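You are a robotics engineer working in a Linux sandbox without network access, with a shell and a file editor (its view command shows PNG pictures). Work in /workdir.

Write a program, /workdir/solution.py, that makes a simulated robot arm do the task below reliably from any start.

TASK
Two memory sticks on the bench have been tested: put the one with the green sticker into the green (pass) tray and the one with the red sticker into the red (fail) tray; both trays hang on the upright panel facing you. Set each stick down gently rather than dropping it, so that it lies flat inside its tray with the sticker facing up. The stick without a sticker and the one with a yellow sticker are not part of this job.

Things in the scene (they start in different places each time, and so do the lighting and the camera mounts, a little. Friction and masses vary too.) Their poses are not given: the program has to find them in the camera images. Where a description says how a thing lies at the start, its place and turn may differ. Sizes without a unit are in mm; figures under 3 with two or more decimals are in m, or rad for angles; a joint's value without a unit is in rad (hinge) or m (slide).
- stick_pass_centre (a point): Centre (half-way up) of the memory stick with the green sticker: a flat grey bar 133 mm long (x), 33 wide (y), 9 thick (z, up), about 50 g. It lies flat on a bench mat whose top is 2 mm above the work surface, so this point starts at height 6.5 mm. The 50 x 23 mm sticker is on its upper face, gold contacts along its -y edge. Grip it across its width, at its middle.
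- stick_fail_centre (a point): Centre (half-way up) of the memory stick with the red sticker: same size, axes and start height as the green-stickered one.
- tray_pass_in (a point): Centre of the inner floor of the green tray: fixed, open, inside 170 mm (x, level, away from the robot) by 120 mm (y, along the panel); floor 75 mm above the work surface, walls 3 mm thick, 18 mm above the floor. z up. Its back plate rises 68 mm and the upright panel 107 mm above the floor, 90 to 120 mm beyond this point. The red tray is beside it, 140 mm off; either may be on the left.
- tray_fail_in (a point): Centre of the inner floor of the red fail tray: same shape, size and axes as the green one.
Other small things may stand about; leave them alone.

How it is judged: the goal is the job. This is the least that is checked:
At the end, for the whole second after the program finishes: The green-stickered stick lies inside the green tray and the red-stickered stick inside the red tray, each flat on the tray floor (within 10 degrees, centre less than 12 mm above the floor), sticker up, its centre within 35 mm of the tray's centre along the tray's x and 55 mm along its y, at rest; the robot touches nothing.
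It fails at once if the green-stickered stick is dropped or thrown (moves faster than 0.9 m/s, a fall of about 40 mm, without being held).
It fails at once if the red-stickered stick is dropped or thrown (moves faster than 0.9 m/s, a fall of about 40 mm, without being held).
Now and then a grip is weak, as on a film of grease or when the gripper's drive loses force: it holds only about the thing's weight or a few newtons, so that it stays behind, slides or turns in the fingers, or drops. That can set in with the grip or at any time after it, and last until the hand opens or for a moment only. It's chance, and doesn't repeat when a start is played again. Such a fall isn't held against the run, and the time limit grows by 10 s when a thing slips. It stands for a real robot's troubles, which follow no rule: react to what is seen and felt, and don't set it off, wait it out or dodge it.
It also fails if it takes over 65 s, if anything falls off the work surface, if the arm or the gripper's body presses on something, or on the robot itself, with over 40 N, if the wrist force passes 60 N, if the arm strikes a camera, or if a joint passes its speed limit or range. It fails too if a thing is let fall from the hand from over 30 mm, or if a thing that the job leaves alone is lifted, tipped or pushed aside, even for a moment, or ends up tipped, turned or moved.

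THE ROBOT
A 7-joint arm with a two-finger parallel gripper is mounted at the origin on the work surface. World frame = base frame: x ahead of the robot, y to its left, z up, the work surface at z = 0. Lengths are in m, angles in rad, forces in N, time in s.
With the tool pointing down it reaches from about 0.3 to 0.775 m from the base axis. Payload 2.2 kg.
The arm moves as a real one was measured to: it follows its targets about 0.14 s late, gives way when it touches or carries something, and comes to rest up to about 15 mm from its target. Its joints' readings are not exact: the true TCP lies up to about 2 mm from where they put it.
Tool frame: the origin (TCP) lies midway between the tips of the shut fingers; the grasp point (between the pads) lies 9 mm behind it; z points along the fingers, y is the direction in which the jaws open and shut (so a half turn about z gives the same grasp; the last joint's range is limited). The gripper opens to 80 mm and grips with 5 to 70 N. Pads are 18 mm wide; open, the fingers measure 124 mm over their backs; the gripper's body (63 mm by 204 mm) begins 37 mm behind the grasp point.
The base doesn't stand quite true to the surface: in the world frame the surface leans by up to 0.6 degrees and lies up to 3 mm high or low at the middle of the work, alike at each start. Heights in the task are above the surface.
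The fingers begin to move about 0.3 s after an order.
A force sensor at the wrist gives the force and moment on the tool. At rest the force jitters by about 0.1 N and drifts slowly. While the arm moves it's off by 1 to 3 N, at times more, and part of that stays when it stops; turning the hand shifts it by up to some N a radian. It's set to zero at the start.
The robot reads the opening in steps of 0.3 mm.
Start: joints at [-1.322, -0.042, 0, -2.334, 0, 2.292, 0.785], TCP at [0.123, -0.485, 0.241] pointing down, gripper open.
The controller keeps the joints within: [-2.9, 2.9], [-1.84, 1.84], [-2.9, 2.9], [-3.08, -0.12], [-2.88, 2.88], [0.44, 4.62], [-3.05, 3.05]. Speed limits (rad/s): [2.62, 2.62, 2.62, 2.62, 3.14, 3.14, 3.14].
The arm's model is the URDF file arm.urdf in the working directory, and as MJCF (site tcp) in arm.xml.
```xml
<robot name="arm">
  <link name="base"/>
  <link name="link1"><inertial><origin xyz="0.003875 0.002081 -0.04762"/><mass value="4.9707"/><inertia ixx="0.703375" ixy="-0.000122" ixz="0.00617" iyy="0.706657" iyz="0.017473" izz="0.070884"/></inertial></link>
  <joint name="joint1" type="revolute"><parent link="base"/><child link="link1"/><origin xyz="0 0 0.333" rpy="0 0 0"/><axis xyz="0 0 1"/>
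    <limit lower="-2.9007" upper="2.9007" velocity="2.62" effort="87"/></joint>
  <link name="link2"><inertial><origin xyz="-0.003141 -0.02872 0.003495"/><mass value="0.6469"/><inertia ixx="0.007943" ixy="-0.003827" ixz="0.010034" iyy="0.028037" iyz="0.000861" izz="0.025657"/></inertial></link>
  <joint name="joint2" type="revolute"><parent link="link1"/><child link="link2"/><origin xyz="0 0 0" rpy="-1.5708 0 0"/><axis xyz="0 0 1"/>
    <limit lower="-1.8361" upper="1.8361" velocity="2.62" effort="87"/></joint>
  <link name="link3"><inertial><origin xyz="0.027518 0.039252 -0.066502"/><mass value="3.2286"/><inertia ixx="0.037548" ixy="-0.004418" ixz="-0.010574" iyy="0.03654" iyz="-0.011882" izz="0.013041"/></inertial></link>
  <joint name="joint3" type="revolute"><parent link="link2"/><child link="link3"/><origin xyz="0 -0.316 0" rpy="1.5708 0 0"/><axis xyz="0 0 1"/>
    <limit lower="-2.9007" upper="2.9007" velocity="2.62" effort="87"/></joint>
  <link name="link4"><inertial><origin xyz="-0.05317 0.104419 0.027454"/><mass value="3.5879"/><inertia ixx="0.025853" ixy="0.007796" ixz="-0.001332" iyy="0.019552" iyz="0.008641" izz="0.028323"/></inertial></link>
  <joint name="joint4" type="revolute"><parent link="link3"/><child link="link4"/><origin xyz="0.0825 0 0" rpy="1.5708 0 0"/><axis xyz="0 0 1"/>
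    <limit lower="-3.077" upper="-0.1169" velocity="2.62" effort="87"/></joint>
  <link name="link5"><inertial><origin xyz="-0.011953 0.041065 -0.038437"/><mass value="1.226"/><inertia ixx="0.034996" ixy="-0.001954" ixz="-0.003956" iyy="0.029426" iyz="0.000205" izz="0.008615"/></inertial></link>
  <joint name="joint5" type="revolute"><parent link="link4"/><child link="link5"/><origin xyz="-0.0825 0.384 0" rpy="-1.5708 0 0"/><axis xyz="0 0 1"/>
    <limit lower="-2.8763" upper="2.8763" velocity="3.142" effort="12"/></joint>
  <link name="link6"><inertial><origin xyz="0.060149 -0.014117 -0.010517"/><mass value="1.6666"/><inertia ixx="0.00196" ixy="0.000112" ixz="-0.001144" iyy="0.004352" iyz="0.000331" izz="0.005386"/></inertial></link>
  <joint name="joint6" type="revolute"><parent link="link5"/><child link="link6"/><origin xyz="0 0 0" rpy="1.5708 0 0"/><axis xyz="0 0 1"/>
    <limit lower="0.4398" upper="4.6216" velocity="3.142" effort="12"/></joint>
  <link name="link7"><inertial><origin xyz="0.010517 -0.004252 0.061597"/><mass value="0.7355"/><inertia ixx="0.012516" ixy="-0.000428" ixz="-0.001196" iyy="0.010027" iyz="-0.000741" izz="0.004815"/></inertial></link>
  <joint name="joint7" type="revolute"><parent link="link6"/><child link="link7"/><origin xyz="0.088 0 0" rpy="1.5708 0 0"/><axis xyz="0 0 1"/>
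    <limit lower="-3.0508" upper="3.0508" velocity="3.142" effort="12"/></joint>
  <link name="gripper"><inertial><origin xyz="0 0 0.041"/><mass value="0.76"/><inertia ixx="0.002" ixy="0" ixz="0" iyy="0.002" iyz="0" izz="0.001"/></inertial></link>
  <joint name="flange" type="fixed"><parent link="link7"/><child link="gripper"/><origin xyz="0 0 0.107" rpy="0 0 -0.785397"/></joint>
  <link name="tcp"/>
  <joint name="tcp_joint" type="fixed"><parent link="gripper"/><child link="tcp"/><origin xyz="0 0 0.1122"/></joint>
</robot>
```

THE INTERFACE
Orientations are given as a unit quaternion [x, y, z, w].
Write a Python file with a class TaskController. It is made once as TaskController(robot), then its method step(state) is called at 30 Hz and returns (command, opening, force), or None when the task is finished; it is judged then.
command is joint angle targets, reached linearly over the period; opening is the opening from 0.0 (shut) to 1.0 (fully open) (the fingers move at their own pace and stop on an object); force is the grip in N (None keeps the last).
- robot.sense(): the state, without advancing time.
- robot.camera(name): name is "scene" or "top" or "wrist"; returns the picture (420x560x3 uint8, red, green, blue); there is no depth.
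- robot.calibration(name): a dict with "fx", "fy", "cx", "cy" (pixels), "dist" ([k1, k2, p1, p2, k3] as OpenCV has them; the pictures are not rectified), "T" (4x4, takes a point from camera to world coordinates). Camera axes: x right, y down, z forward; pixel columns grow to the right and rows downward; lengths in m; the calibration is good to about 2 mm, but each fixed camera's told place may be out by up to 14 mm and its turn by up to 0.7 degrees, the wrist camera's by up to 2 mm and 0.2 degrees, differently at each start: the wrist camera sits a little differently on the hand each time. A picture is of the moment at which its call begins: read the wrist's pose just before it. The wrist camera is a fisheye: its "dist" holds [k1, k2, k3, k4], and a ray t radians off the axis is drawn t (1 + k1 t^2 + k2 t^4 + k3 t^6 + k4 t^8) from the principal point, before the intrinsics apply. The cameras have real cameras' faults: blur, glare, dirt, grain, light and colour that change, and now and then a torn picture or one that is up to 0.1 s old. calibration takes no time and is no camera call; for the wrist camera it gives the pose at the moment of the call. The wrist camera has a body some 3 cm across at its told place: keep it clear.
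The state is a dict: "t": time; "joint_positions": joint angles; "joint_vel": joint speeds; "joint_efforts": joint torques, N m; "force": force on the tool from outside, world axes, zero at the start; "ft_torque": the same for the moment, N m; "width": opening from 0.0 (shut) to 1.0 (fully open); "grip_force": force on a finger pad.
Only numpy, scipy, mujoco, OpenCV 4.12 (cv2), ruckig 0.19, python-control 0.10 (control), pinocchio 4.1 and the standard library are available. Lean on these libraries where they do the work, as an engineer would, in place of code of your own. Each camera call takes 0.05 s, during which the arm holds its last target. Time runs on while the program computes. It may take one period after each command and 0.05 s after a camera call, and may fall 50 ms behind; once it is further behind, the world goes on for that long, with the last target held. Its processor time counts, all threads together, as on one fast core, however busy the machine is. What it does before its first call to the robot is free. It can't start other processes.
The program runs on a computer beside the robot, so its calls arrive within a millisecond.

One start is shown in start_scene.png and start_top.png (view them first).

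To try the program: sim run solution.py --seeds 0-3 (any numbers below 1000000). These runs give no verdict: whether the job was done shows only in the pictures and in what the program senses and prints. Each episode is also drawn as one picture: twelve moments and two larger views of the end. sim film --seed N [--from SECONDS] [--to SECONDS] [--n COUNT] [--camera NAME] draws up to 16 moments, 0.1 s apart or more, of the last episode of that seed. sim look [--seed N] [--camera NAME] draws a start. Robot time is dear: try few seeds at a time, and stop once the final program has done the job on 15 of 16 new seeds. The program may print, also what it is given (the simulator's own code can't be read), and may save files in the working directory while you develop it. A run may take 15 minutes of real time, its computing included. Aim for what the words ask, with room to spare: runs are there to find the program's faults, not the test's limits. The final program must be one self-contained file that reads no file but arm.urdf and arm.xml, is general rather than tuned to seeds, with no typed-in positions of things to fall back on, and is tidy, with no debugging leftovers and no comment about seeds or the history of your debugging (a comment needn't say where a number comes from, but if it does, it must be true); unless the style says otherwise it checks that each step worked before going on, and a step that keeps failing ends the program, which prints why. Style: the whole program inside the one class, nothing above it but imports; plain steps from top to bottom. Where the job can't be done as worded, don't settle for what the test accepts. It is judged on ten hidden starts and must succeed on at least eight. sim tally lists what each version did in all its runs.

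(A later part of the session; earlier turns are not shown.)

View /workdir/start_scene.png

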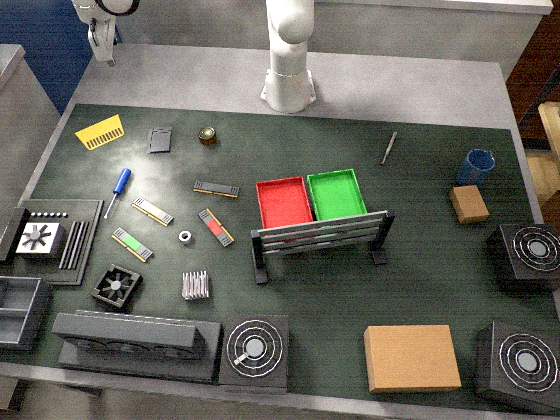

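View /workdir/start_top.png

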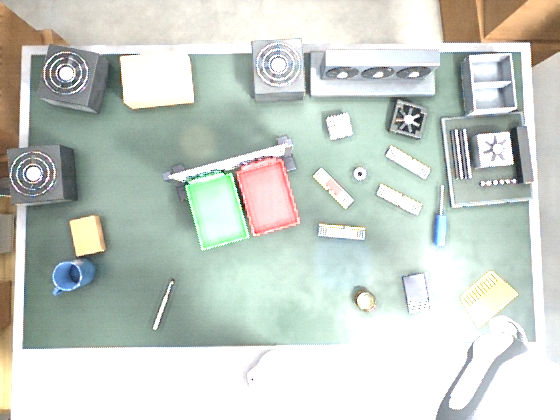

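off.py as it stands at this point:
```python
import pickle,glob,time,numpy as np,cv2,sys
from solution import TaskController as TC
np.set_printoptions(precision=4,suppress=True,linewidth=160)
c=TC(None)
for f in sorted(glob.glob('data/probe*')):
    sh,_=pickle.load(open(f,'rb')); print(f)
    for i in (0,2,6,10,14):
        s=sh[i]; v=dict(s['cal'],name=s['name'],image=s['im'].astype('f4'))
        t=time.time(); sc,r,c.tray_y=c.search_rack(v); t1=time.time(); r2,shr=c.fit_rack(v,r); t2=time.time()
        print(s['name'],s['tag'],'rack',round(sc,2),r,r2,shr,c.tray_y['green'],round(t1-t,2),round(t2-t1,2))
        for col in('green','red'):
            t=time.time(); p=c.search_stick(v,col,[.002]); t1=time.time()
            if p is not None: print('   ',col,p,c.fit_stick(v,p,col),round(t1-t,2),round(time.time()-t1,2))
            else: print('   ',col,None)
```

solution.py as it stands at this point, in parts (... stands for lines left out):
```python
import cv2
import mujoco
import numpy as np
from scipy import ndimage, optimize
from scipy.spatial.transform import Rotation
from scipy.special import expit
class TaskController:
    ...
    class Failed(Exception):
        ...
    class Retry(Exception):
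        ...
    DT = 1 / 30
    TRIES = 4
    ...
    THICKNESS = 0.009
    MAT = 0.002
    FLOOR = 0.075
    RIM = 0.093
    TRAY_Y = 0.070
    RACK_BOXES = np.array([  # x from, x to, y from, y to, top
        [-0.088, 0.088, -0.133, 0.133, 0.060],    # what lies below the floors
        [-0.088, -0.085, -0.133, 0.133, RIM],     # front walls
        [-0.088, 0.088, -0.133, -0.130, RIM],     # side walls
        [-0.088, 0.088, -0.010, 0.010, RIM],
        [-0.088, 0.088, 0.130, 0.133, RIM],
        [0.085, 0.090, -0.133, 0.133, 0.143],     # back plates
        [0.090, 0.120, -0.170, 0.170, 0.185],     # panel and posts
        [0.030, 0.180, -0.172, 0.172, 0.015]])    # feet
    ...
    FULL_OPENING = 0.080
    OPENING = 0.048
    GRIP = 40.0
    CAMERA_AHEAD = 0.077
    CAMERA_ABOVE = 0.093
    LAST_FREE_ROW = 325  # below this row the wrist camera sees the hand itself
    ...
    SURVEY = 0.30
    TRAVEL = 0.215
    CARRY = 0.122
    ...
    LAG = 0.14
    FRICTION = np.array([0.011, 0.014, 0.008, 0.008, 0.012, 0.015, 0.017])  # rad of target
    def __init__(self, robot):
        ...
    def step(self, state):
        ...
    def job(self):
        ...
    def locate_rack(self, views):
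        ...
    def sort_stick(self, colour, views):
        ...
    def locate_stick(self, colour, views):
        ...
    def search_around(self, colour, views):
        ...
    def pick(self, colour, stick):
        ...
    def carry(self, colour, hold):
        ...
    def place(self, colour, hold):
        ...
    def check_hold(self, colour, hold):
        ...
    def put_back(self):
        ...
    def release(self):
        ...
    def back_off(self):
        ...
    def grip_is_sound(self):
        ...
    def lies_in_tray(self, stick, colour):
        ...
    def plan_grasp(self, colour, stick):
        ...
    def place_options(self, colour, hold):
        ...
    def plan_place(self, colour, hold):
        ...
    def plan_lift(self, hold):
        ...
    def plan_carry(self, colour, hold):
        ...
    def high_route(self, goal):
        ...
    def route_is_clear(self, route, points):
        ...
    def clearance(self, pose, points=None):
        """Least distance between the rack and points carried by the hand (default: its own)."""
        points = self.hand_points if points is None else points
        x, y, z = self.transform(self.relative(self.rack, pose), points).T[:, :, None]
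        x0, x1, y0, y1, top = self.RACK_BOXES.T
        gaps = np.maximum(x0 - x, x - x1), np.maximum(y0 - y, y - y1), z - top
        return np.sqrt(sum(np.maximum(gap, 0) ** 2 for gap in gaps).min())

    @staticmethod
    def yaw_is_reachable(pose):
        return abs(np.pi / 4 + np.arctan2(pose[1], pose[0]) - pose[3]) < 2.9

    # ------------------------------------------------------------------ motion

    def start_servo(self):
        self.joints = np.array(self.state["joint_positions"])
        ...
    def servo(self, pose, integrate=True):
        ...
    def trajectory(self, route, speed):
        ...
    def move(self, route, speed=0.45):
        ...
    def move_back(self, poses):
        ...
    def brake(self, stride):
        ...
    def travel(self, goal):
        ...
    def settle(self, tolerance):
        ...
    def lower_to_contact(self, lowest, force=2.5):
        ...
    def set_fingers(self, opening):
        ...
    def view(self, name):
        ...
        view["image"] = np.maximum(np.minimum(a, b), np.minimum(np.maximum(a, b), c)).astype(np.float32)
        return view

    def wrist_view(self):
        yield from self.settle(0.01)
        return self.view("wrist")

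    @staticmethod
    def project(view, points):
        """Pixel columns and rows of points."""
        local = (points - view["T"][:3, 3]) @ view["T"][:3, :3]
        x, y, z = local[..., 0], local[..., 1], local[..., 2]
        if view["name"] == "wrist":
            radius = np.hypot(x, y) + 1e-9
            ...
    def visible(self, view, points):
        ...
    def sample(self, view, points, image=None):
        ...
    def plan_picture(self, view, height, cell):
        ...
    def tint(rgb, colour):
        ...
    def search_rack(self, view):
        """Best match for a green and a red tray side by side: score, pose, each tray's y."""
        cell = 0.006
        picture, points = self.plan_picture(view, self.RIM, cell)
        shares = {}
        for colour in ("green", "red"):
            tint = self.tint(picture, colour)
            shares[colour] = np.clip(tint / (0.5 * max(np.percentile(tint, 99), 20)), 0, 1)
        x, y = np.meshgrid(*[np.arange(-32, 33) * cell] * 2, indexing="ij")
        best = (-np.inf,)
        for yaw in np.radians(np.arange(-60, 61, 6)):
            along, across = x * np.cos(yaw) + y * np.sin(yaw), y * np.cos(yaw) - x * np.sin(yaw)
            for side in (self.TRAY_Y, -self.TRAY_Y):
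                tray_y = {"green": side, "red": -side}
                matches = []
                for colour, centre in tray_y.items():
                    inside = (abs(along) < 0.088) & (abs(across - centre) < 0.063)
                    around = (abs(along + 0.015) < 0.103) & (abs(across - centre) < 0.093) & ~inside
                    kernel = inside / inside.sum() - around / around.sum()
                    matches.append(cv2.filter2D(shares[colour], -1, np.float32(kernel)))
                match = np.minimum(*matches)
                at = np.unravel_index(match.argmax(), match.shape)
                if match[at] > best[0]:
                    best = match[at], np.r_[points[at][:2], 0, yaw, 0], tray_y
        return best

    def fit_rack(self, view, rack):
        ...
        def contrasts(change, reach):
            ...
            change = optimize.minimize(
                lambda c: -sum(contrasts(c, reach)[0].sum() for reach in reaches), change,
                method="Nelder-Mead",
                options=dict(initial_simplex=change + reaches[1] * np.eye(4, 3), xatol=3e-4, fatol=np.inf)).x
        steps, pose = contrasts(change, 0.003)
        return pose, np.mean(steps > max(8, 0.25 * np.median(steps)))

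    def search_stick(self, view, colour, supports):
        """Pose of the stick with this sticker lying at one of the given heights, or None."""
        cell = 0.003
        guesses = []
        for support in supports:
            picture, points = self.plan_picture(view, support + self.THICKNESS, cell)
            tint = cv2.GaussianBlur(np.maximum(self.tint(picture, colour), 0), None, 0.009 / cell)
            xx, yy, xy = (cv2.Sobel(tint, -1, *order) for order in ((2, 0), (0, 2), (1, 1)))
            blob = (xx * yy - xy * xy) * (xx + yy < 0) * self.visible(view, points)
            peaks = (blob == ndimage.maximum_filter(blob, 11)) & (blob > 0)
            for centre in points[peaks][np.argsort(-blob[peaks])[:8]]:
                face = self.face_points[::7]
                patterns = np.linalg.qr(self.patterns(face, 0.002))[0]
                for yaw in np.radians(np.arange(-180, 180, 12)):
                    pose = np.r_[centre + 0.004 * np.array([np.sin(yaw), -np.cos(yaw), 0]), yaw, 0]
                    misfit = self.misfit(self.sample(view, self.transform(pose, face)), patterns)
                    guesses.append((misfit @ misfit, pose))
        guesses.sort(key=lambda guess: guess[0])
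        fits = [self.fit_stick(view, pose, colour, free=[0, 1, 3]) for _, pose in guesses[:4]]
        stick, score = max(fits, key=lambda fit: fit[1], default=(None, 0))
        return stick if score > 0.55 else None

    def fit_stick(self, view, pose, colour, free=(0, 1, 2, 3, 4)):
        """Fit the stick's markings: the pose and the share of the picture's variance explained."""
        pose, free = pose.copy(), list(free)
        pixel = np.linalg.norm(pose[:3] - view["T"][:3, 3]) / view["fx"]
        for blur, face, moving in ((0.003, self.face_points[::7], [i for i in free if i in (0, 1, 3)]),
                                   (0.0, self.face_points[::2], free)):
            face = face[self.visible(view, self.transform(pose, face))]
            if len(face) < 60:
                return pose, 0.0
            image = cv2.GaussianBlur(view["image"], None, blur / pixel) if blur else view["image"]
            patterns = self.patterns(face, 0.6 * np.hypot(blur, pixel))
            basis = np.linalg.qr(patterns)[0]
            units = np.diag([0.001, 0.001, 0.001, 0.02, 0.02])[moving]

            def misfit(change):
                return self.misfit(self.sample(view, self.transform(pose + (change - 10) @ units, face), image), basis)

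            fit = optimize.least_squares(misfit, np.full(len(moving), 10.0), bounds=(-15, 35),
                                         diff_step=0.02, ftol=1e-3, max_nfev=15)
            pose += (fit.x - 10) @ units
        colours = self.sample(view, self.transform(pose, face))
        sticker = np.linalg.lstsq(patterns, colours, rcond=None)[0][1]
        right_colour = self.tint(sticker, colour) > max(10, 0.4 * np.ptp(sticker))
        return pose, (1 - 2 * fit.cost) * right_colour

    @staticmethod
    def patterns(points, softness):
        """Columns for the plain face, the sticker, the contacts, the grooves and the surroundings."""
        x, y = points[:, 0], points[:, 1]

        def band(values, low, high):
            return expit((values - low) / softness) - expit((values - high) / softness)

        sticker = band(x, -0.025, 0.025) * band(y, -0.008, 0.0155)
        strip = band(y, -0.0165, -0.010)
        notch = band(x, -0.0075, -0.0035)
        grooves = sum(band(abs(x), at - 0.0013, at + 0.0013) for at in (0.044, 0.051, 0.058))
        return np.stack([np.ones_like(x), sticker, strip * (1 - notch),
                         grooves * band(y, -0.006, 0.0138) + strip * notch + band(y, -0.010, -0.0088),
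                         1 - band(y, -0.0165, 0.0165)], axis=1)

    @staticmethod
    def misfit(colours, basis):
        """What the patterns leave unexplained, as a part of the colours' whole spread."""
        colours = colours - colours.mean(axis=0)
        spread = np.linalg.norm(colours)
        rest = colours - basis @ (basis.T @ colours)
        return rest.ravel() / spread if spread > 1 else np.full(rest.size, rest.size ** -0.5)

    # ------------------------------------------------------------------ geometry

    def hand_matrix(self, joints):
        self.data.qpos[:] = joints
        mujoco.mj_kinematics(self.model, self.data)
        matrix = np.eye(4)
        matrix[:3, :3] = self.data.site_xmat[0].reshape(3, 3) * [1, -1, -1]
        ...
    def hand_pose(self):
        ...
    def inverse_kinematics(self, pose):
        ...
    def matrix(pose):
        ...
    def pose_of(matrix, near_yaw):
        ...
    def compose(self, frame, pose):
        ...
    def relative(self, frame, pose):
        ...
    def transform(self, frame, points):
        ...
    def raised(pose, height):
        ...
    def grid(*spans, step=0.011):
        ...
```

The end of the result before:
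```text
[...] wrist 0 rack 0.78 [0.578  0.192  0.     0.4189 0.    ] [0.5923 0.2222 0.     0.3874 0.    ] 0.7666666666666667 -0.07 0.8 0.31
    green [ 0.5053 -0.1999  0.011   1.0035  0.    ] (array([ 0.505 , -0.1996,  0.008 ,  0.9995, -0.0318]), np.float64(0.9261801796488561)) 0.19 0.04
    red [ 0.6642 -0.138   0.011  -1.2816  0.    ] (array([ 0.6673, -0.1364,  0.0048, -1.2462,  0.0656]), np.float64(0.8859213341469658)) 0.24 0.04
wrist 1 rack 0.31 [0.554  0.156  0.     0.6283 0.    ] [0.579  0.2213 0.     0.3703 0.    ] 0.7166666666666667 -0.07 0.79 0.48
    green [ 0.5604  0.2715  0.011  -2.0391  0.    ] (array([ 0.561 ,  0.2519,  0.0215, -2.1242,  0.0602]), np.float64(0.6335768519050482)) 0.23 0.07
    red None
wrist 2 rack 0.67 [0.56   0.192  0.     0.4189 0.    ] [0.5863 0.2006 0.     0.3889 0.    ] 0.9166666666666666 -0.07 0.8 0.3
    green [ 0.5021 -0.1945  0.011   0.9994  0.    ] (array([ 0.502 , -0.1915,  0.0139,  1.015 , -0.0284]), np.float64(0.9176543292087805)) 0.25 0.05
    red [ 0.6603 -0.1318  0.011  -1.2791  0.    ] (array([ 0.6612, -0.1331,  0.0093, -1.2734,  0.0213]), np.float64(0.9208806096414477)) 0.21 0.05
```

```bash
cd /workdir; python3 - <<'E'
s=open('solution.py').read()
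s=s.replace('''        sticker = np.linalg.lstsq(patterns, colours, rcond=None)[0][1]
        right_colour = self.tint(sticker, colour) > max(10, 0.4 * np.ptp(sticker))
        return pose, (1 - 2 * fit.cost) * right_colour
''','''        plain, sticker, gold = np.linalg.lstsq(patterns, colours, rcond=None)[0][:3]
        right_colours = (self.tint(sticker, colour) > max(10, 0.4 * np.ptp(sticker))
                         and min(gold[:2]) > gold[2] and np.ptp(plain) < 0.4 * plain.max())
        return pose, (1 - 2 * fit.cost) * right_colours
''')
s=s.replace('''        cell = 0.006
''','''        cell = 0.009
''').replace("np.arange(-32, 33) * cell","np.arange(-22, 23) * cell").replace("np.arange(-60, 61, 6)","np.arange(-56, 57, 8)")
open('solution.py','w').write(s)
E
cat > off2.py <<'E'
import pickle,glob,time,numpy as np,cv2,sys,os
from solution import TaskController as TC
from multiprocessing import Pool
np.set_printoptions(precision=3,suppress=True,linewidth=200)
sh,_=pickle.load(open(sorted(glob.glob('data/probe*'))[0],'rb')); cal={'scene':sh[0]['cal'],'top':sh[2]['cal']}
def do(a):
    n,seed=a; c=TC(None)
    v=dict(cal[n],name=n,image=cv2.imread(f'looks/{n}_{seed}.png')[...,::-1].astype('f4'))
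    sc,r,c.tray_y=c.search_rack(v); c.rack,shr=c.fit_rack(v,r)
    out=f'{seed} {n} {sc:.2f} {shr:.2f} {c.rack[[0,1,3]]}'
    for col in('green','red'):
        p=c.search_stick(v,col,[.002])
        if p is None: out+=' | none'; continue
        out+=f' | {p[[0,1,3]]} {c.fit_stick(v,p,col)[1]:.2f}'
        t=time.time()
        try:
            g=c.plan_grasp(col,p); h=c.relative(g,p); pl=c.plan_place(col,h)
            if abs(h[0])>.001 or abs(h[4])>.01 or abs(pl[3]-c.rack[3])<1: out+=f' HOLD {h[[0,4]]} placeyaw {pl[3]:.1f} {time.time()-t:.1f}s'
            c.pose=g; L=c.plan_lift(h); c.pose=L[-1]; R=c.plan_carry(col,h)
            if len(R)!=3 or R[0][2]>.2: out+=f' ROUTE {len(R)}'
            if np.abs(L[1]-L[0]).max()>0: out+=f' OUT {np.linalg.norm(L[1]-L[0]):.2f}'
        except TC.Failed as e: out+=f' FAILED {c.relative(c.rack,p)[[0,1,3]]}'
    return out
with Pool(4) as P:
    for o in P.map(do,[(n,s) for s in range(100,180) for n in cal if os.path.exists(f'looks/{n}_{s}.png')]): print(o)
E
OMP_NUM_THREADS=1 python3 off2.py
```

```text
100 scene 0.74 0.93 [0.525 0.17  0.386] | none | [ 0.616 -0.159 -1.697] 0.91
100 top 0.65 1.00 [0.506 0.167 0.404] | none | none
101 scene 0.76 0.73 [0.545 0.21  0.15 ] | none | none
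101 top 0.69 1.00 [0.533 0.175 0.229] | none | none
102 scene 0.79 0.95 [0.541 0.121 0.286] | none | none
102 top 0.69 1.00 [0.538 0.124 0.297] | none | none
103 scene 0.55 0.85 [0.477 0.147 0.381] | none | none
103 top 0.36 0.75 [0.479 0.139 0.443] | none | none
104 scene 0.70 0.96 [0.473 0.254 0.2  ] | none | none
104 top 0.66 1.00 [0.487 0.238 0.243] | none | none
105 scene 0.70 0.92 [0.475 0.218 0.3  ] | none | none
105 top 0.33 0.28 [0.48  0.318 0.536] | none | [ 0.468 -0.366 -0.251] 0.87
106 scene 0.79 1.00 [0.575 0.275 0.294] | none | none
106 top 0.66 1.00 [0.571 0.233 0.358] | none | none
107 scene 0.81 0.98 [0.502 0.323 0.361] | none | none
107 top 0.77 1.00 [0.525 0.305 0.407] | none | none
108 scene 0.71 0.96 [0.516 0.369 0.232] | none | none
108 top 0.80 1.00 [0.47  0.321 0.299] | none | none
109 scene 0.72 0.93 [0.467 0.283 0.218] | [ 0.53  -0.002 -1.187] 0.82 | none
109 top 0.70 1.00 [0.458 0.254 0.281] | none | [ 0.703 -0.183  0.958] 0.86
110 scene 0.79 0.99 [0.596 0.251 0.333] | none | none
110 top 0.80 1.00 [0.576 0.206 0.344] | none | none
111 scene 0.77 0.97 [0.552 0.156 0.144] | none | none
111 top 0.83 1.00 [0.532 0.123 0.258] | none | none
112 scene 0.74 0.96 [0.513 0.301 0.121] | none | none
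112 top 0.80 0.99 [0.527 0.254 0.209] | none | none
113 scene 0.75 0.73 [0.525 0.297 0.329] | none | none
113 top 0.79 1.00 [0.474 0.258 0.417] | none | none
114 scene 0.76 0.95 [0.532 0.138 0.316] | none | none
114 top 0.82 0.97 [0.544 0.107 0.329] | none | none
115 scene 0.78 0.97 [0.602 0.274 0.417] | none | none
115 top 0.79 0.98 [0.602 0.261 0.436] | none | none
116 scene 0.74 0.93 [0.458 0.258 0.401] | [ 0.506 -0.171 -2.341] 0.87 | none
116 top 0.32 0.20 [ 0.544  0.349 -1.069] | none | none
117 scene 0.72 0.97 [0.502 0.251 0.373] | none | none
117 top 0.77 1.00 [0.467 0.211 0.428] | none | none
118 scene 0.26 0.85 [0.61  0.322 0.104] | none | none
118 top 0.37 0.83 [0.59  0.265 0.251] | none | [ 0.534 -0.303  3.   ] 0.00
119 scene 0.76 0.85 [0.547 0.143 0.26 ] | none | none
119 top 0.57 0.97 [0.551 0.073 0.339] | none | none
120 scene 0.78 0.78 [0.488 0.194 0.403] | [ 0.554 -0.327 -0.612] 0.83 | none
120 top 0.79 1.00 [0.502 0.157 0.433] | none | none
121 scene 0.77 0.97 [0.545 0.164 0.256] | none | none
121 top 0.82 0.98 [0.503 0.136 0.366] | none | none
122 scene 0.73 0.97 [0.542 0.132 0.195] | none | none
122 top 0.77 1.00 [0.538 0.082 0.29 ] | none | none
123 scene 0.75 0.93 [0.459 0.173 0.296] | none | none
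123 top 0.75 0.97 [0.454 0.158 0.258] | none | none
124 scene 0.69 0.95 [0.499 0.159 0.38 ] | none | none
124 top 0.76 1.00 [0.5   0.098 0.378] | none | none
125 scene 0.72 0.94 [0.48  0.231 0.192] | none | none
125 top 0.88 1.00 [0.467 0.173 0.255] | none | none
126 scene 0.72 0.94 [0.512 0.19  0.39 ] | none | none
126 top 0.35 0.62 [0.663 0.21  0.493] | none | [ 0.472  0.102 -1.096] 0.67
127 scene 0.72 0.95 [0.473 0.24  0.435] | none | none
127 top 0.83 1.00 [0.433 0.222 0.428] | none | none
128 scene 0.80 0.97 [0.518 0.295 0.269] | none | none
128 top 0.82 0.99 [0.539 0.258 0.33 ] | none | none
129 scene 0.75 0.95 [0.534 0.249 0.316] | none | none
129 top 0.72 0.94 [0.509 0.207 0.394] | none | none
130 scene 0.69 0.93 [0.481 0.177 0.261] | none | none
130 top 0.66 1.00 [0.452 0.149 0.299] | none | none
131 scene 0.70 0.93 [0.51  0.164 0.33 ] | none | none
131 top 0.80 0.99 [0.518 0.135 0.261] | none | none
132 scene 0.79 0.99 [0.551 0.231 0.405] | none | none
132 top 0.38 0.34 [0.667 0.126 0.48 ] | none | none
133 scene 0.77 0.97 [0.566 0.288 0.31 ] | none | none
133 top 0.86 1.00 [0.52  0.22  0.368] | none | none
134 scene 0.76 0.97 [0.575 0.275 0.396] | none | none
134 top 0.80 1.00 [0.553 0.278 0.418] | none | none
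135 scene 0.75 0.95 [0.484 0.177 0.431] | [ 0.475 -0.097 -2.349] 0.89 | none
135 top 0.64 0.98 [0.48  0.16  0.391] | none | none
136 scene 0.54 0.92 [0.482 0.111 0.264] | none | none
136 top 0.81 0.97 [0.489 0.075 0.318] | none | none
137 scene 0.78 0.99 [0.584 0.316 0.349] | none | none
137 top 0.81 1.00 [0.591 0.258 0.388] | none | none
138 scene 0.72 0.97 [0.536 0.208 0.301] | none | none
138 top 0.76 0.97 [0.532 0.191 0.333] | none | none
139 scene 0.73 0.95 [0.455 0.261 0.388] | none | none
139 top 0.88 1.00 [0.461 0.233 0.421] | none | none
140 top 0.65 0.82 [0.583 0.293 0.269] | none | none
141 top 0.67 1.00 [0.467 0.253 0.236] | none | none
142 top 0.61 0.91 [0.577 0.204 0.464] | none | none
143 top 0.74 1.00 [0.508 0.181 0.391] | none | none
144 top 0.78 0.98 [0.52  0.088 0.265] | none | none
145 top 0.82 1.00 [0.543 0.097 0.279] | none | [ 0.356 -0.425 -0.578] 0.65
146 top 0.73 1.00 [0.6   0.264 0.296] | none | none
147 top 0.78 1.00 [0.518 0.283 0.366] | none | none
148 top 0.81 1.00 [0.46  0.201 0.323] | none | none
149 top 0.81 1.00 [0.468 0.092 0.255] | none | none
150 top 0.60 0.98 [0.615 0.227 0.279] | none | none
151 top 0.54 1.00 [0.614 0.202 0.241] | none | none
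152 top 0.82 1.00 [0.449 0.195 0.373] | none | none
153 top 0.69 0.99 [0.579 0.215 0.415] | none | none
154 top 0.76 1.00 [0.496 0.286 0.249] | none | none
155 top 0.75 1.00 [0.501 0.277 0.37 ] | [ 0.508 -0.304 -1.2  ] 0.77 | [ 0.517 -0.043 -2.302] 0.86
156 top 0.78 0.98 [0.575 0.278 0.256] | none | none
157 top 0.41 0.47 [0.588 0.319 0.25 ] | none | none
158 top 0.40 0.53 [0.545 0.331 0.36 ] | [ 0.455  0.315 -1.211] 0.00 FAILED [-0.09   0.017 -1.571] | none
159 top 0.80 1.00 [0.5   0.234 0.294] | none | none
160 top 0.82 1.00 [0.545 0.209 0.346] | none | none
161 top 0.80 0.91 [0.479 0.323 0.292] | none | none
162 top 0.58 0.99 [0.515 0.137 0.224] | none | none
163 top 0.51 1.00 [0.615 0.237 0.44 ] | none | none
164 top 0.78 1.00 [0.61  0.26  0.253] | none | none
165 top 0.73 1.00 [0.468 0.091 0.431] | none | none
166 top 0.82 0.99 [0.483 0.176 0.275] | none | none
167 top 0.69 0.96 [0.513 0.271 0.257] | none | none
168 top 0.82 0.96 [0.486 0.147 0.449] | none | none
169 top 0.79 0.99 [0.599 0.207 0.388] | none | none
170 top 0.76 1.00 [0.513 0.151 0.446] | none | none
171 top 0.77 1.00 [0.593 0.299 0.342] | none | none
172 top 0.77 0.99 [0.575 0.207 0.308] | none | none
173 top 0.71 1.00 [0.463 0.167 0.326] | none | none
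174 top 0.60 0.95 [0.508 0.307 0.337] | none | none
175 top 0.81 1.00 [0.501 0.204 0.247] | none | none
176 top 0.78 1.00 [0.492 0.215 0.406] | none | none
177 top 0.76 0.99 [0.595 0.252 0.327] | none | none
178 top 0.84 0.99 [0.486 0.08  0.4  ] | none | none
179 top 0.76 1.00 [0.549 0.277 0.225] | none | none
```

```bash
cd /workdir; sed 's/        return pose, (1 - 2 \* fit.cost) \* right_colours/        print(colour,pose,round(1-2*fit.cost,2),plain,sticker,gold,right_colours)\n&/' solution.py > dbg.py; cat > o3.py <<'E'
exec(open('off2.py').read().split('with Pool')[0].replace('from solution','from dbg'))
do(('scene',106));do(('top',106))
E
python3 o3.py
```

```text
green [ 0.433 -0.329  0.011 -1.782  0.   ] 0.93 [128.723 133.493 133.578] [-38.65   90.799 -41.853] [-107.769 -100.259 -104.696] False
green [ 0.433 -0.329  0.011 -1.782  0.   ] 0.93 [128.847 133.577 133.726] [-38.787  90.895 -42.012] [-108.294 -100.869 -105.179] False
green [ 0.433 -0.329  0.011 -1.782  0.   ] 0.93 [128.734 133.489 133.584] [-38.656  90.824 -41.855] [-107.713 -100.139 -104.602] False
green [ 0.433 -0.329  0.011 -1.782  0.   ] 0.93 [128.831 133.574 133.715] [-38.766  90.89  -41.995] [-108.297 -100.893 -105.194] False
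red [0.573 0.159 0.011 0.286 0.   ] 0.88 [269.993  90.909  86.519] [-12.769  -5.806  -6.284] [-311.359  -96.429  -98.601] False
red [ 0.355 -0.312  0.011  1.235  0.   ] 0.93 [150.062 147.356 146.889] [110.178 -73.369 -78.07 ] [-189.205 -153.351 -146.049] False
red [ 0.355 -0.312  0.011  1.235  0.   ] 0.93 [150.129 147.498 147.075] [110.333 -73.551 -78.282] [-190.457 -154.071 -146.692] False
red [0.573 0.159 0.011 0.287 0.   ] 0.88 [270.307  91.325  86.911] [-13.166  -6.129  -6.564] [-312.137  -97.111  -99.268] False
green [ 0.47  -0.363  0.011 -1.705  0.   ] 0.87 [186.129 192.907 182.969] [-48.49   72.619 -48.237] [-175.197 -161.225 -154.49 ] False
green [ 0.47  -0.363  0.011 -1.705  0.   ] 0.87 [186.238 192.998 183.11 ] [-48.629  72.619 -48.385] [-175.726 -161.772 -154.913] False
green [0.491 0.236 0.011 0.444 0.   ] 0.49 [223.423 260.353 220.613] [-90.273 -75.151 -93.883] [-204.614 -244.059 -222.535] False
green [ 0.478 -0.377  0.011  2.458  0.   ] 0.44 [58.359 61.353 56.525] [ 88.892 159.329  64.23 ] [20.214 66.773 16.954] True
red [ 0.393 -0.352  0.011  1.303  0.   ] 0.88 [201.328 192.242 188.24 ] [ 68.74  -86.86  -89.188] [-187.744 -156.505 -153.352] False
red [ 0.378 -0.369  0.011 -0.833  0.   ] 0.5 [43.039 68.373 55.91 ] [186.754  57.415  51.276] [36.649 39.516 39.266] False
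red [ 0.393 -0.352  0.011  1.303  0.   ] 0.88 [201.411 192.366 188.375] [ 68.836 -86.978 -89.32 ] [-188.257 -156.921 -153.604] False
red [ 0.383 -0.352  0.011 -2.921  0.   ] 0.51 [38.986 78.307 60.327] [199.014  36.269  33.426] [67.548 12.668 14.121] False
```

```bash
cd /workdir; python3 - <<'E'
s=open('solution.py').read()
a=s.index('    def search_stick('); b=s.index('    @staticmethod\n    def patterns')
s=s[:a]+'''    def search_stick(self, view, colour, supports):
        """Pose of the stick with this sticker lying at one of the given heights, or None."""
        cell = 0.003
        face = self.face_points[::7]
        patterns = self.patterns(face, 0.0015)
        guesses = []
        for support in supports:
            picture, points = self.plan_picture(view, support + self.THICKNESS, cell)
            tint = cv2.GaussianBlur(np.maximum(self.tint(picture, colour), 0), None, 0.009 / cell)
            xx, yy, xy = (cv2.Sobel(tint, -1, *order) for order in ((2, 0), (0, 2), (1, 1)))
            blob = (xx * yy - xy * xy) * (xx + yy < 0) * self.visible(view, points)
            peaks = (blob == ndimage.maximum_filter(blob, 11)) & (blob > 0)
            for centre in points[peaks][np.argsort(-blob[peaks])[:8]]:
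                for yaw in np.radians(np.arange(-180, 180, 10)):
                    pose = np.r_[centre + 0.004 * np.array([np.sin(yaw), -np.cos(yaw), 0]), yaw, 0]
                    colours = self.sample(view, self.transform(pose, face))
                    guesses.append((self.likeness(colours, patterns, colour), pose))
        guesses.sort(key=lambda guess: -guess[0])
        fits = [self.fit_stick(view, pose, colour, free=(0, 1, 3)) for _, pose in guesses[:3]]
        stick, score = max(fits, key=lambda fit: fit[1], default=(None, 0))
        return stick if score > 0.7 else None

    def fit_stick(self, view, pose, colour, free=(0, 1, 2, 3, 4)):
        """Fit the stick's markings by varying the free parts of its pose: the pose and its likeness."""
        pose = pose.copy()
        pixel = np.linalg.norm(pose[:3] - view["T"][:3, 3]) / view["fx"]
        for blur, face, moving in ((0.002, self.face_points[::7], [0, 1, 3]),
                                   (0.0, self.face_points[::2], list(free))):
            face = face[self.visible(view, self.transform(pose, face))]
            if len(face) < 60:
                return pose, 0.0
            image = cv2.GaussianBlur(view["image"], None, blur / pixel) if blur else view["image"]
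            patterns = self.patterns(face, np.hypot(0.6 * blur, 0.4 * pixel))
            basis = np.linalg.qr(patterns)[0]
            units = np.diag([0.001, 0.001, 0.001, 0.02, 0.02])[moving]

            def misfit(change):
                colours = self.sample(view, self.transform(pose + change @ units, face), image)
                colours -= colours.mean(axis=0)
                return (colours - basis @ (basis.T @ colours)).ravel() / (np.linalg.norm(colours) + 1e-6)

            def slopes(change):
                return optimize.approx_fprime(change, misfit, 0.2)

            fit = optimize.least_squares(misfit, np.zeros(len(moving)), slopes, ftol=1e-3, max_nfev=15)
            pose += fit.x @ units
        return pose, self.likeness(self.sample(view, self.transform(pose, face)), patterns, colour)

    def likeness(self, colours, patterns, colour):
        """Share of the variance that the patterns explain; zero if their colours are wrong."""
        weights = np.linalg.lstsq(patterns, colours, rcond=None)[0]
        plain, sticker, gold = weights[:3]
        if not (self.tint(sticker, colour) > max(10, 0.4 * np.ptp(sticker))
                and min(gold[:2]) - gold[2] > 0.1 * np.ptp(sticker) and gold[0] > gold[1]
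                and np.ptp(plain) < 0.4 * plain.max()):
            return 0.0
        return 1 - (colours - patterns @ weights).var(axis=0).sum() / colours.var(axis=0).sum()

'''+s[b:]
a=s.index('    @staticmethod\n    def misfit'); b=s.index('    # ------------------------------------------------------------------ geometry')
s=s[:a]+s[b:]
open('solution.py','w').write(s)
E
OMP_NUM_THREADS=1 python3 off.py;OMP_NUM_THREADS=1 python3 off2.py
```

```text
data/probe_1799218251731.pkl
scene start rack 0.84 [0.524  0.183  0.     0.4189 0.    ] [0.5324 0.1889 0.     0.432  0.    ] 0.9833333333333333 0.07 0.4 0.26
    green [ 0.5277 -0.0201  0.011  -2.3187  0.    ] (array([ 0.5286, -0.0199,  0.0127, -2.3197,  0.0028]), np.float64(0.8581845464317941)) 0.27 0.04
    red [ 0.6511 -0.1438  0.011  -3.1234  0.    ] (array([ 0.6514, -0.1435,  0.0121, -3.1238, -0.0012]), np.float64(0.832660253391809)) 0.26 0.03
top start rack 0.73 [0.515  0.183  0.     0.4189 0.    ] [0.5278 0.1805 0.     0.4223 0.    ] 1.0 0.07 0.37 0.23
    green [ 0.5159 -0.026   0.011  -2.3194  0.    ] (array([ 0.5131, -0.0241,  0.1045, -2.3323, -0.3693]), np.float64(0.8050828725266971)) 0.26 0.06
    red [ 0.6384 -0.1505  0.011   3.1521  0.    ] (array([ 0.6384, -0.1505,  0.011 ,  3.1523, -0.    ]), np.float64(0.7223231288496204)) 0.24 0.03
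wrist 0 rack 0.73 [0.524  0.183  0.     0.4189 0.    ] [0.5226 0.2056 0.     0.4135 0.    ] 0.9416666666666667 0.07 0.35 0.26
    green [ 0.5204 -0.0221  0.011  -2.3323  0.    ] (array([ 0.5205, -0.022 ,  0.011 , -2.3277, -0.0094]), np.float64(0.8920598891924204)) 0.24 0.03
    red None
wrist 1 rack 0.44 [0.497  0.165  0.     0.1396 0.    ] [0.4991 0.1825 0.     0.1632 0.    ] 0.4 0.07 0.36 0.28
    green [ 0.5202 -0.0231  0.011  -2.3322  0.    ] (array([ 0.5203, -0.0215,  0.0089, -2.3347,  0.0043]), np.float64(0.8716644582222727)) 0.24 0.03
    red None
wrist 2 rack 0.92 [0.524  0.183  0.     0.4189 0.    ] [0.5276 0.1863 0.     0.4169 0.    ] 1.0 0.07 0.36 0.25
    green None
    red None
data/probe_1799218252806.pkl
scene start rack 0.82 [0.578  0.192  0.     0.4189 0.    ] [0.5823 0.1949 0.     0.4079 0.    ] 1.0 -0.07 0.36 0.23
    green [ 0.4984 -0.2023  0.011  -2.1308  0.    ] (array([ 0.4999, -0.2016,  0.0138, -2.1276, -0.0097]), np.float64(0.9077322559509955)) 0.22 0.06
    red [ 0.6745 -0.1384  0.011   1.8718  0.    ] (array([ 0.6748, -0.1382,  0.012 ,  1.8787,  0.0115]), np.float64(0.7030421426990997)) 0.27 0.04
top start rack 0.21 [0.65   0.228  0.     0.4189 0.    ] [0.6413 0.218  0.     0.3847 0.    ] 0.4083333333333333 -0.07 0.37 0.35
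    green None
    red None
wrist 0 rack 0.78 [0.578  0.192  0.     0.4189 0.    ] [0.5923 0.2222 0.     0.3874 0.    ] 0.7666666666666667 -0.07 0.36 0.31
    green [ 0.4987 -0.1959  0.011  -2.1395  0.    ] (array([ 0.4986, -0.1958,  0.0101, -2.1412,  0.0124]), np.float64(0.9100297432060475)) 0.25 0.03
    red None
wrist 1 rack 0.32 [0.551  0.156  0.     0.5585 0.    ] [0.579  0.2215 0.     0.3693 0.    ] 0.7083333333333334 -0.07 0.36 0.6
    green [ 0.498  -0.1958  0.011  -2.1404  0.    ] (array([ 0.4979, -0.1957,  0.0102, -2.14  , -0.0045]), np.float64(0.9012691934980636)) 0.25 0.03
    red None
wrist 2 rack 0.67 [0.56   0.192  0.     0.4189 0.    ] [0.5863 0.2006 0.     0.3889 0.    ] 0.9166666666666666 -0.07 0.36 0.29
    green [ 0.4949 -0.1895  0.011  -2.1396  0.    ] (array([ 0.4949, -0.1875,  0.0132, -2.1274,  0.0246]), np.float64(0.7327159886893659)) 0.27 0.07
    red [ 0.6677 -0.1289  0.011   1.859   0.    ] (array([ 0.6663, -0.1269,  0.0135,  1.8729, -0.0463]), np.float64(0.9043434113618459)) 0.27 0.04
100 scene 0.74 0.93 [0.525 0.17  0.386] | [ 0.468 -0.254  2.59 ] 0.76 | [ 0.616 -0.159 -1.697] 0.90
100 top 0.65 1.00 [0.506 0.167 0.404] | none | none
101 scene 0.76 0.73 [0.545 0.21  0.15 ] | none | none
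101 top 0.69 1.00 [0.533 0.175 0.229] | none | none
102 scene 0.79 0.95 [0.541 0.121 0.286] | [ 0.503 -0.056  0.717] 0.75 HOLD [0.026 0.262] placeyaw 0.3 0.1s OUT 0.04 | [ 0.555 -0.25  -2.313] 0.89
102 top 0.69 1.00 [0.538 0.124 0.297] | none | none
103 scene 0.55 0.85 [0.477 0.147 0.381] | [ 0.427 -0.297 -1.412] 0.84 | none
103 top 0.36 0.75 [0.479 0.139 0.443] | none | none
104 scene 0.70 0.96 [0.473 0.254 0.2  ] | none | [ 0.645 -0.045 -0.946] 0.86
104 top 0.66 1.00 [0.487 0.238 0.243] | [ 0.582 -0.313  1.354] 0.75 | none
105 scene 0.70 0.92 [0.475 0.218 0.3  ] | [ 0.642 -0.056  1.816] 0.77 | [ 0.461 -0.288  2.827] 0.81
105 top 0.33 0.28 [0.48  0.318 0.536] | none | none
106 scene 0.79 1.00 [0.575 0.275 0.294] | none | none
106 top 0.66 1.00 [0.571 0.233 0.358] | [ 0.478 -0.364  1.432] 0.78 | [ 0.384 -0.35  -1.833] 0.78
107 scene 0.81 0.98 [0.502 0.323 0.361] | none | [ 0.51  -0.105  0.681] 0.78
107 top 0.77 1.00 [0.525 0.305 0.407] | [ 0.451 -0.277  1.48 ] 0.74 | [ 0.543 -0.119  0.732] 0.82
108 scene 0.71 0.96 [0.516 0.369 0.232] | [ 0.611 -0.259 -0.22 ] 0.88 | [ 0.472 -0.307  2.809] 0.78
108 top 0.80 1.00 [0.47  0.321 0.299] | none | none
109 scene 0.72 0.93 [0.467 0.283 0.218] | [ 0.53  -0.002 -1.187] 0.80 | none
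109 top 0.70 1.00 [0.458 0.254 0.281] | none | none
110 scene 0.79 0.99 [0.596 0.251 0.333] | [ 0.648 -0.192  0.937] 0.77 | none
110 top 0.80 1.00 [0.576 0.206 0.344] | none | none
111 scene 0.77 0.97 [0.552 0.156 0.144] | [ 0.44  -0.163 -1.977] 0.84 | none
111 top 0.83 1.00 [0.532 0.123 0.258] | none | [ 0.597 -0.364  0.868] 0.85
112 scene 0.74 0.96 [0.513 0.301 0.121] | none | [ 0.506 -0.311  2.639] 0.74
112 top 0.80 0.99 [0.527 0.254 0.209] | none | none
113 scene 0.75 0.73 [0.525 0.297 0.329] | none | none
113 top 0.79 1.00 [0.474 0.258 0.417] | none | none
114 scene 0.76 0.95 [0.532 0.138 0.316] | [ 0.499 -0.317  1.438] 0.73 | [ 0.498 -0.143  2.651] 0.83
114 top 0.82 0.97 [0.544 0.107 0.329] | none | none
115 scene 0.78 0.97 [0.602 0.274 0.417] | [ 0.659  0.002 -2.886] 0.85 | [ 0.439 -0.201 -0.828] 0.86
115 top 0.79 0.98 [0.602 0.261 0.436] | none | none
116 scene 0.74 0.93 [0.458 0.258 0.401] | [ 0.506 -0.171 -2.34 ] 0.91 | [ 0.592 -0.066 -0.041] 0.84
116 top 0.32 0.20 [ 0.544  0.349 -1.069] | none | none
117 scene 0.72 0.97 [0.502 0.251 0.373] | [ 0.673  0.02  -2.913] 0.84 HOLD [-0.045  0.   ] placeyaw 3.5 0.1s ROUTE 3 | [ 0.424 -0.113 -0.054] 0.88
117 top 0.77 1.00 [0.467 0.211 0.428] | none | [ 0.406 -0.159  0.013] 0.78
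118 scene 0.26 0.85 [0.61  0.322 0.104] | none | none
118 top 0.37 0.83 [0.59  0.265 0.251] | none | none
119 scene 0.76 0.85 [0.547 0.143 0.26 ] | none | [ 0.357 -0.168  0.098] 0.77
119 top 0.57 0.97 [0.551 0.073 0.339] | none | none
120 scene 0.78 0.78 [0.488 0.194 0.403] | [ 0.554 -0.328 -0.611] 0.81 | none
120 top 0.79 1.00 [0.502 0.157 0.433] | [ 0.569 -0.346 -0.573] 0.78 | [ 0.455 -0.153 -0.897] 0.79
121 scene 0.77 0.97 [0.545 0.164 0.256] | [ 0.492 -0.169  1.891] 0.72 | [ 0.641 -0.178 -0.945] 0.85
121 top 0.82 0.98 [0.503 0.136 0.366] | none | none
122 scene 0.73 0.97 [0.542 0.132 0.195] | [ 0.526 -0.152 -3.08 ] 0.82 | [ 0.44  -0.292  2.   ] 0.76
122 top 0.77 1.00 [0.538 0.082 0.29 ] | [ 0.548 -0.198 -2.979] 0.78 | [ 0.476 -0.344  2.1  ] 0.86
123 scene 0.75 0.93 [0.459 0.173 0.296] | [ 0.473 -0.175  0.153] 0.87 | [ 0.668 -0.293  1.543] 0.84
123 top 0.75 0.97 [0.454 0.158 0.258] | none | [ 0.646 -0.305  1.509] 0.80
124 scene 0.69 0.95 [0.499 0.159 0.38 ] | none | none
124 top 0.76 1.00 [0.5   0.098 0.378] | none | none
125 scene 0.72 0.94 [0.48  0.231 0.192] | [ 0.515 -0.332 -1.994] 0.91 | [ 0.54  -0.083  0.569] 0.82
125 top 0.88 1.00 [0.467 0.173 0.255] | [ 0.542 -0.39  -1.919] 0.82 | [ 0.549 -0.135  0.645] 0.81
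126 scene 0.72 0.94 [0.512 0.19  0.39 ] | [ 0.425 -0.254 -1.371] 0.82 | [ 0.554 -0.384  0.176] 0.85
126 top 0.35 0.62 [0.663 0.21  0.493] | none | none
127 scene 0.72 0.95 [0.473 0.24  0.435] | [ 0.56  -0.032  2.022] 0.80 | [ 0.471 -0.122  0.819] 0.87
127 top 0.83 1.00 [0.433 0.222 0.428] | [ 0.522 -0.054  2.024] 0.85 | [ 0.43  -0.146  0.815] 0.88
128 scene 0.80 0.97 [0.518 0.295 0.269] | none | none
128 top 0.82 0.99 [0.539 0.258 0.33 ] | [ 0.636 -0.06   2.782] 0.77 | [ 0.448 -0.203 -2.735] 0.80
129 scene 0.75 0.95 [0.534 0.249 0.316] | [ 0.508 -0.08  -0.544] 0.86 | [0.67  0.013 2.378] 0.78 ROUTE 4
129 top 0.72 0.94 [0.509 0.207 0.394] | none | none
130 scene 0.69 0.93 [0.481 0.177 0.261] | [ 0.42  -0.272 -0.413] 0.83 | none
130 top 0.66 1.00 [0.452 0.149 0.299] | [ 0.403 -0.29  -0.337] 0.73 | none
131 scene 0.70 0.93 [0.51  0.164 0.33 ] | none | none
131 top 0.80 0.99 [0.518 0.135 0.261] | [ 0.549 -0.215  2.034] 0.72 | [ 0.485 -0.03  -3.119] 0.78 HOLD [ 0.05  -0.524] placeyaw 0.3 0.2s OUT 0.02
132 scene 0.79 0.99 [0.551 0.231 0.405] | [ 0.474 -0.167 -0.077] 0.87 | [ 0.645 -0.068  3.11 ] 0.87
132 top 0.38 0.34 [0.667 0.126 0.48 ] | [ 0.484 -0.199  0.01 ] 0.77 | none
133 scene 0.77 0.97 [0.566 0.288 0.31 ] | [ 0.406 -0.331  1.922] 0.71 | [ 0.482 -0.142 -1.938] 0.89
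133 top 0.86 1.00 [0.52  0.22  0.368] | [ 0.386 -0.406  1.979] 0.78 | [ 0.454 -0.21  -1.881] 0.86
134 scene 0.76 0.97 [0.575 0.275 0.396] | [ 0.528 -0.098  1.123] 0.79 | none
134 top 0.80 1.00 [0.553 0.278 0.418] | none | none
135 scene 0.75 0.95 [0.484 0.177 0.431] | [ 0.475 -0.097 -2.349] 0.92 | [ 0.59  -0.238  1.288] 0.75
135 top 0.64 0.98 [0.48  0.16  0.391] | [ 0.457 -0.11  -2.39 ] 0.74 | none
136 scene 0.54 0.92 [0.482 0.111 0.264] | none | none
136 top 0.81 0.97 [0.489 0.075 0.318] | none | none
137 scene 0.78 0.99 [0.584 0.316 0.349] | [ 0.507 -0.167 -1.72 ] 0.91 | none
137 top 0.81 1.00 [0.591 0.258 0.388] | none | [ 0.699 -0.011  2.182] 0.82
138 scene 0.72 0.97 [0.536 0.208 0.301] | [ 0.576 -0.19  -0.293] 0.86 | [0.58  0.016 0.031] 0.82 FAILED [-0.015 -0.197 -0.27 ]
138 top 0.76 0.97 [0.532 0.191 0.333] | [ 0.583 -0.212 -0.246] 0.78 | none
139 scene 0.73 0.95 [0.455 0.261 0.388] | [ 0.488  0.025 -0.836] 0.88 | [ 0.497 -0.217 -0.428] 0.88
139 top 0.88 1.00 [0.461 0.233 0.421] | none | none
140 top 0.65 0.82 [0.583 0.293 0.269] | [ 0.576 -0.282  0.483] 0.82 | [ 0.595 -0.361 -2.698] 0.73
141 top 0.67 1.00 [0.467 0.253 0.236] | none | none
142 top 0.61 0.91 [0.577 0.204 0.464] | none | none
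143 top 0.74 1.00 [0.508 0.181 0.391] | none | none
144 top 0.78 0.98 [0.52  0.088 0.265] | none | [ 0.353 -0.312 -2.359] 0.73
145 top 0.82 1.00 [0.543 0.097 0.279] | none | [ 0.372 -0.414 -2.651] 0.72
146 top 0.73 1.00 [0.6   0.264 0.296] | [ 0.487 -0.413  0.441] 0.83 | none
147 top 0.78 1.00 [0.518 0.283 0.366] | none | none
148 top 0.81 1.00 [0.46  0.201 0.323] | [ 0.5   -0.123 -1.176] 0.78 | none
149 top 0.81 1.00 [0.468 0.092 0.255] | none | none
150 top 0.60 0.98 [0.615 0.227 0.279] | none | [ 0.58  -0.21   0.955] 0.79
151 top 0.54 1.00 [0.614 0.202 0.241] | [ 0.561 -0.313  2.509] 0.84 | [ 0.426 -0.418  1.13 ] 0.84
152 top 0.82 1.00 [0.449 0.195 0.373] | none | [ 0.551 -0.243  2.283] 0.81
153 top 0.69 0.99 [0.579 0.215 0.415] | none | [ 0.575 -0.034  1.124] 0.81
154 top 0.76 1.00 [0.496 0.286 0.249] | [ 0.516 -0.181  2.467] 0.71 | none
155 top 0.75 1.00 [0.501 0.277 0.37 ] | [ 0.508 -0.304 -1.2  ] 0.77 | none
156 top 0.78 0.98 [0.575 0.278 0.256] | none | none
157 top 0.41 0.47 [0.588 0.319 0.25 ] | none | [ 0.614 -0.294 -1.349] 0.78
158 top 0.40 0.53 [0.545 0.331 0.36 ] | none | none
159 top 0.80 1.00 [0.5   0.234 0.294] | none | [ 0.475 -0.4    2.527] 0.76
160 top 0.82 1.00 [0.545 0.209 0.346] | none | none
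161 top 0.80 0.91 [0.479 0.323 0.292] | none | none
162 top 0.58 0.99 [0.515 0.137 0.224] | none | none
163 top 0.51 1.00 [0.615 0.237 0.44 ] | none | [ 0.493 -0.015 -0.873] 0.77
164 top 0.78 1.00 [0.61  0.26  0.253] | [ 0.491 -0.185  2.384] 0.76 | [ 0.644 -0.363 -1.935] 0.79
165 top 0.73 1.00 [0.468 0.091 0.431] | [ 0.541 -0.224  2.192] 0.76 | none
166 top 0.82 0.99 [0.483 0.176 0.275] | [ 0.48  -0.397  0.497] 0.84 | [ 0.565 -0.048  2.156] 0.83 HOLD [ 0.005 -0.   ] placeyaw 3.4 0.0s ROUTE 3
167 top 0.69 0.96 [0.513 0.271 0.257] | none | none
168 top 0.82 0.96 [0.486 0.147 0.449] | none | none
169 top 0.79 0.99 [0.599 0.207 0.388] | none | [ 0.703 -0.086 -1.767] 0.74
170 top 0.76 1.00 [0.513 0.151 0.446] | [ 0.443 -0.231  0.399] 0.72 | none
171 top 0.77 1.00 [0.593 0.299 0.342] | [ 0.468 -0.284  1.579] 0.80 | [ 0.598 -0.267  2.838] 0.75
172 top 0.77 0.99 [0.575 0.207 0.308] | none | none
173 top 0.71 1.00 [0.463 0.167 0.326] | none | none
174 top 0.60 0.95 [0.508 0.307 0.337] | none | [ 0.411 -0.189  0.744] 0.79
175 top 0.81 1.00 [0.501 0.204 0.247] | none | none
176 top 0.78 1.00 [0.492 0.215 0.406] | none | [ 0.667 -0.097 -0.468] 0.81
177 top 0.76 0.99 [0.595 0.252 0.327] | [ 0.469 -0.145  2.371] 0.80 | [ 0.581 -0.375 -1.171] 0.83
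178 top 0.84 0.99 [0.486 0.08  0.4  ] | none | [ 0.414 -0.333  0.039] 0.81
179 top 0.76 1.00 [0.549 0.277 0.225] | [ 0.573 -0.365 -0.645] 0.84 | none
```

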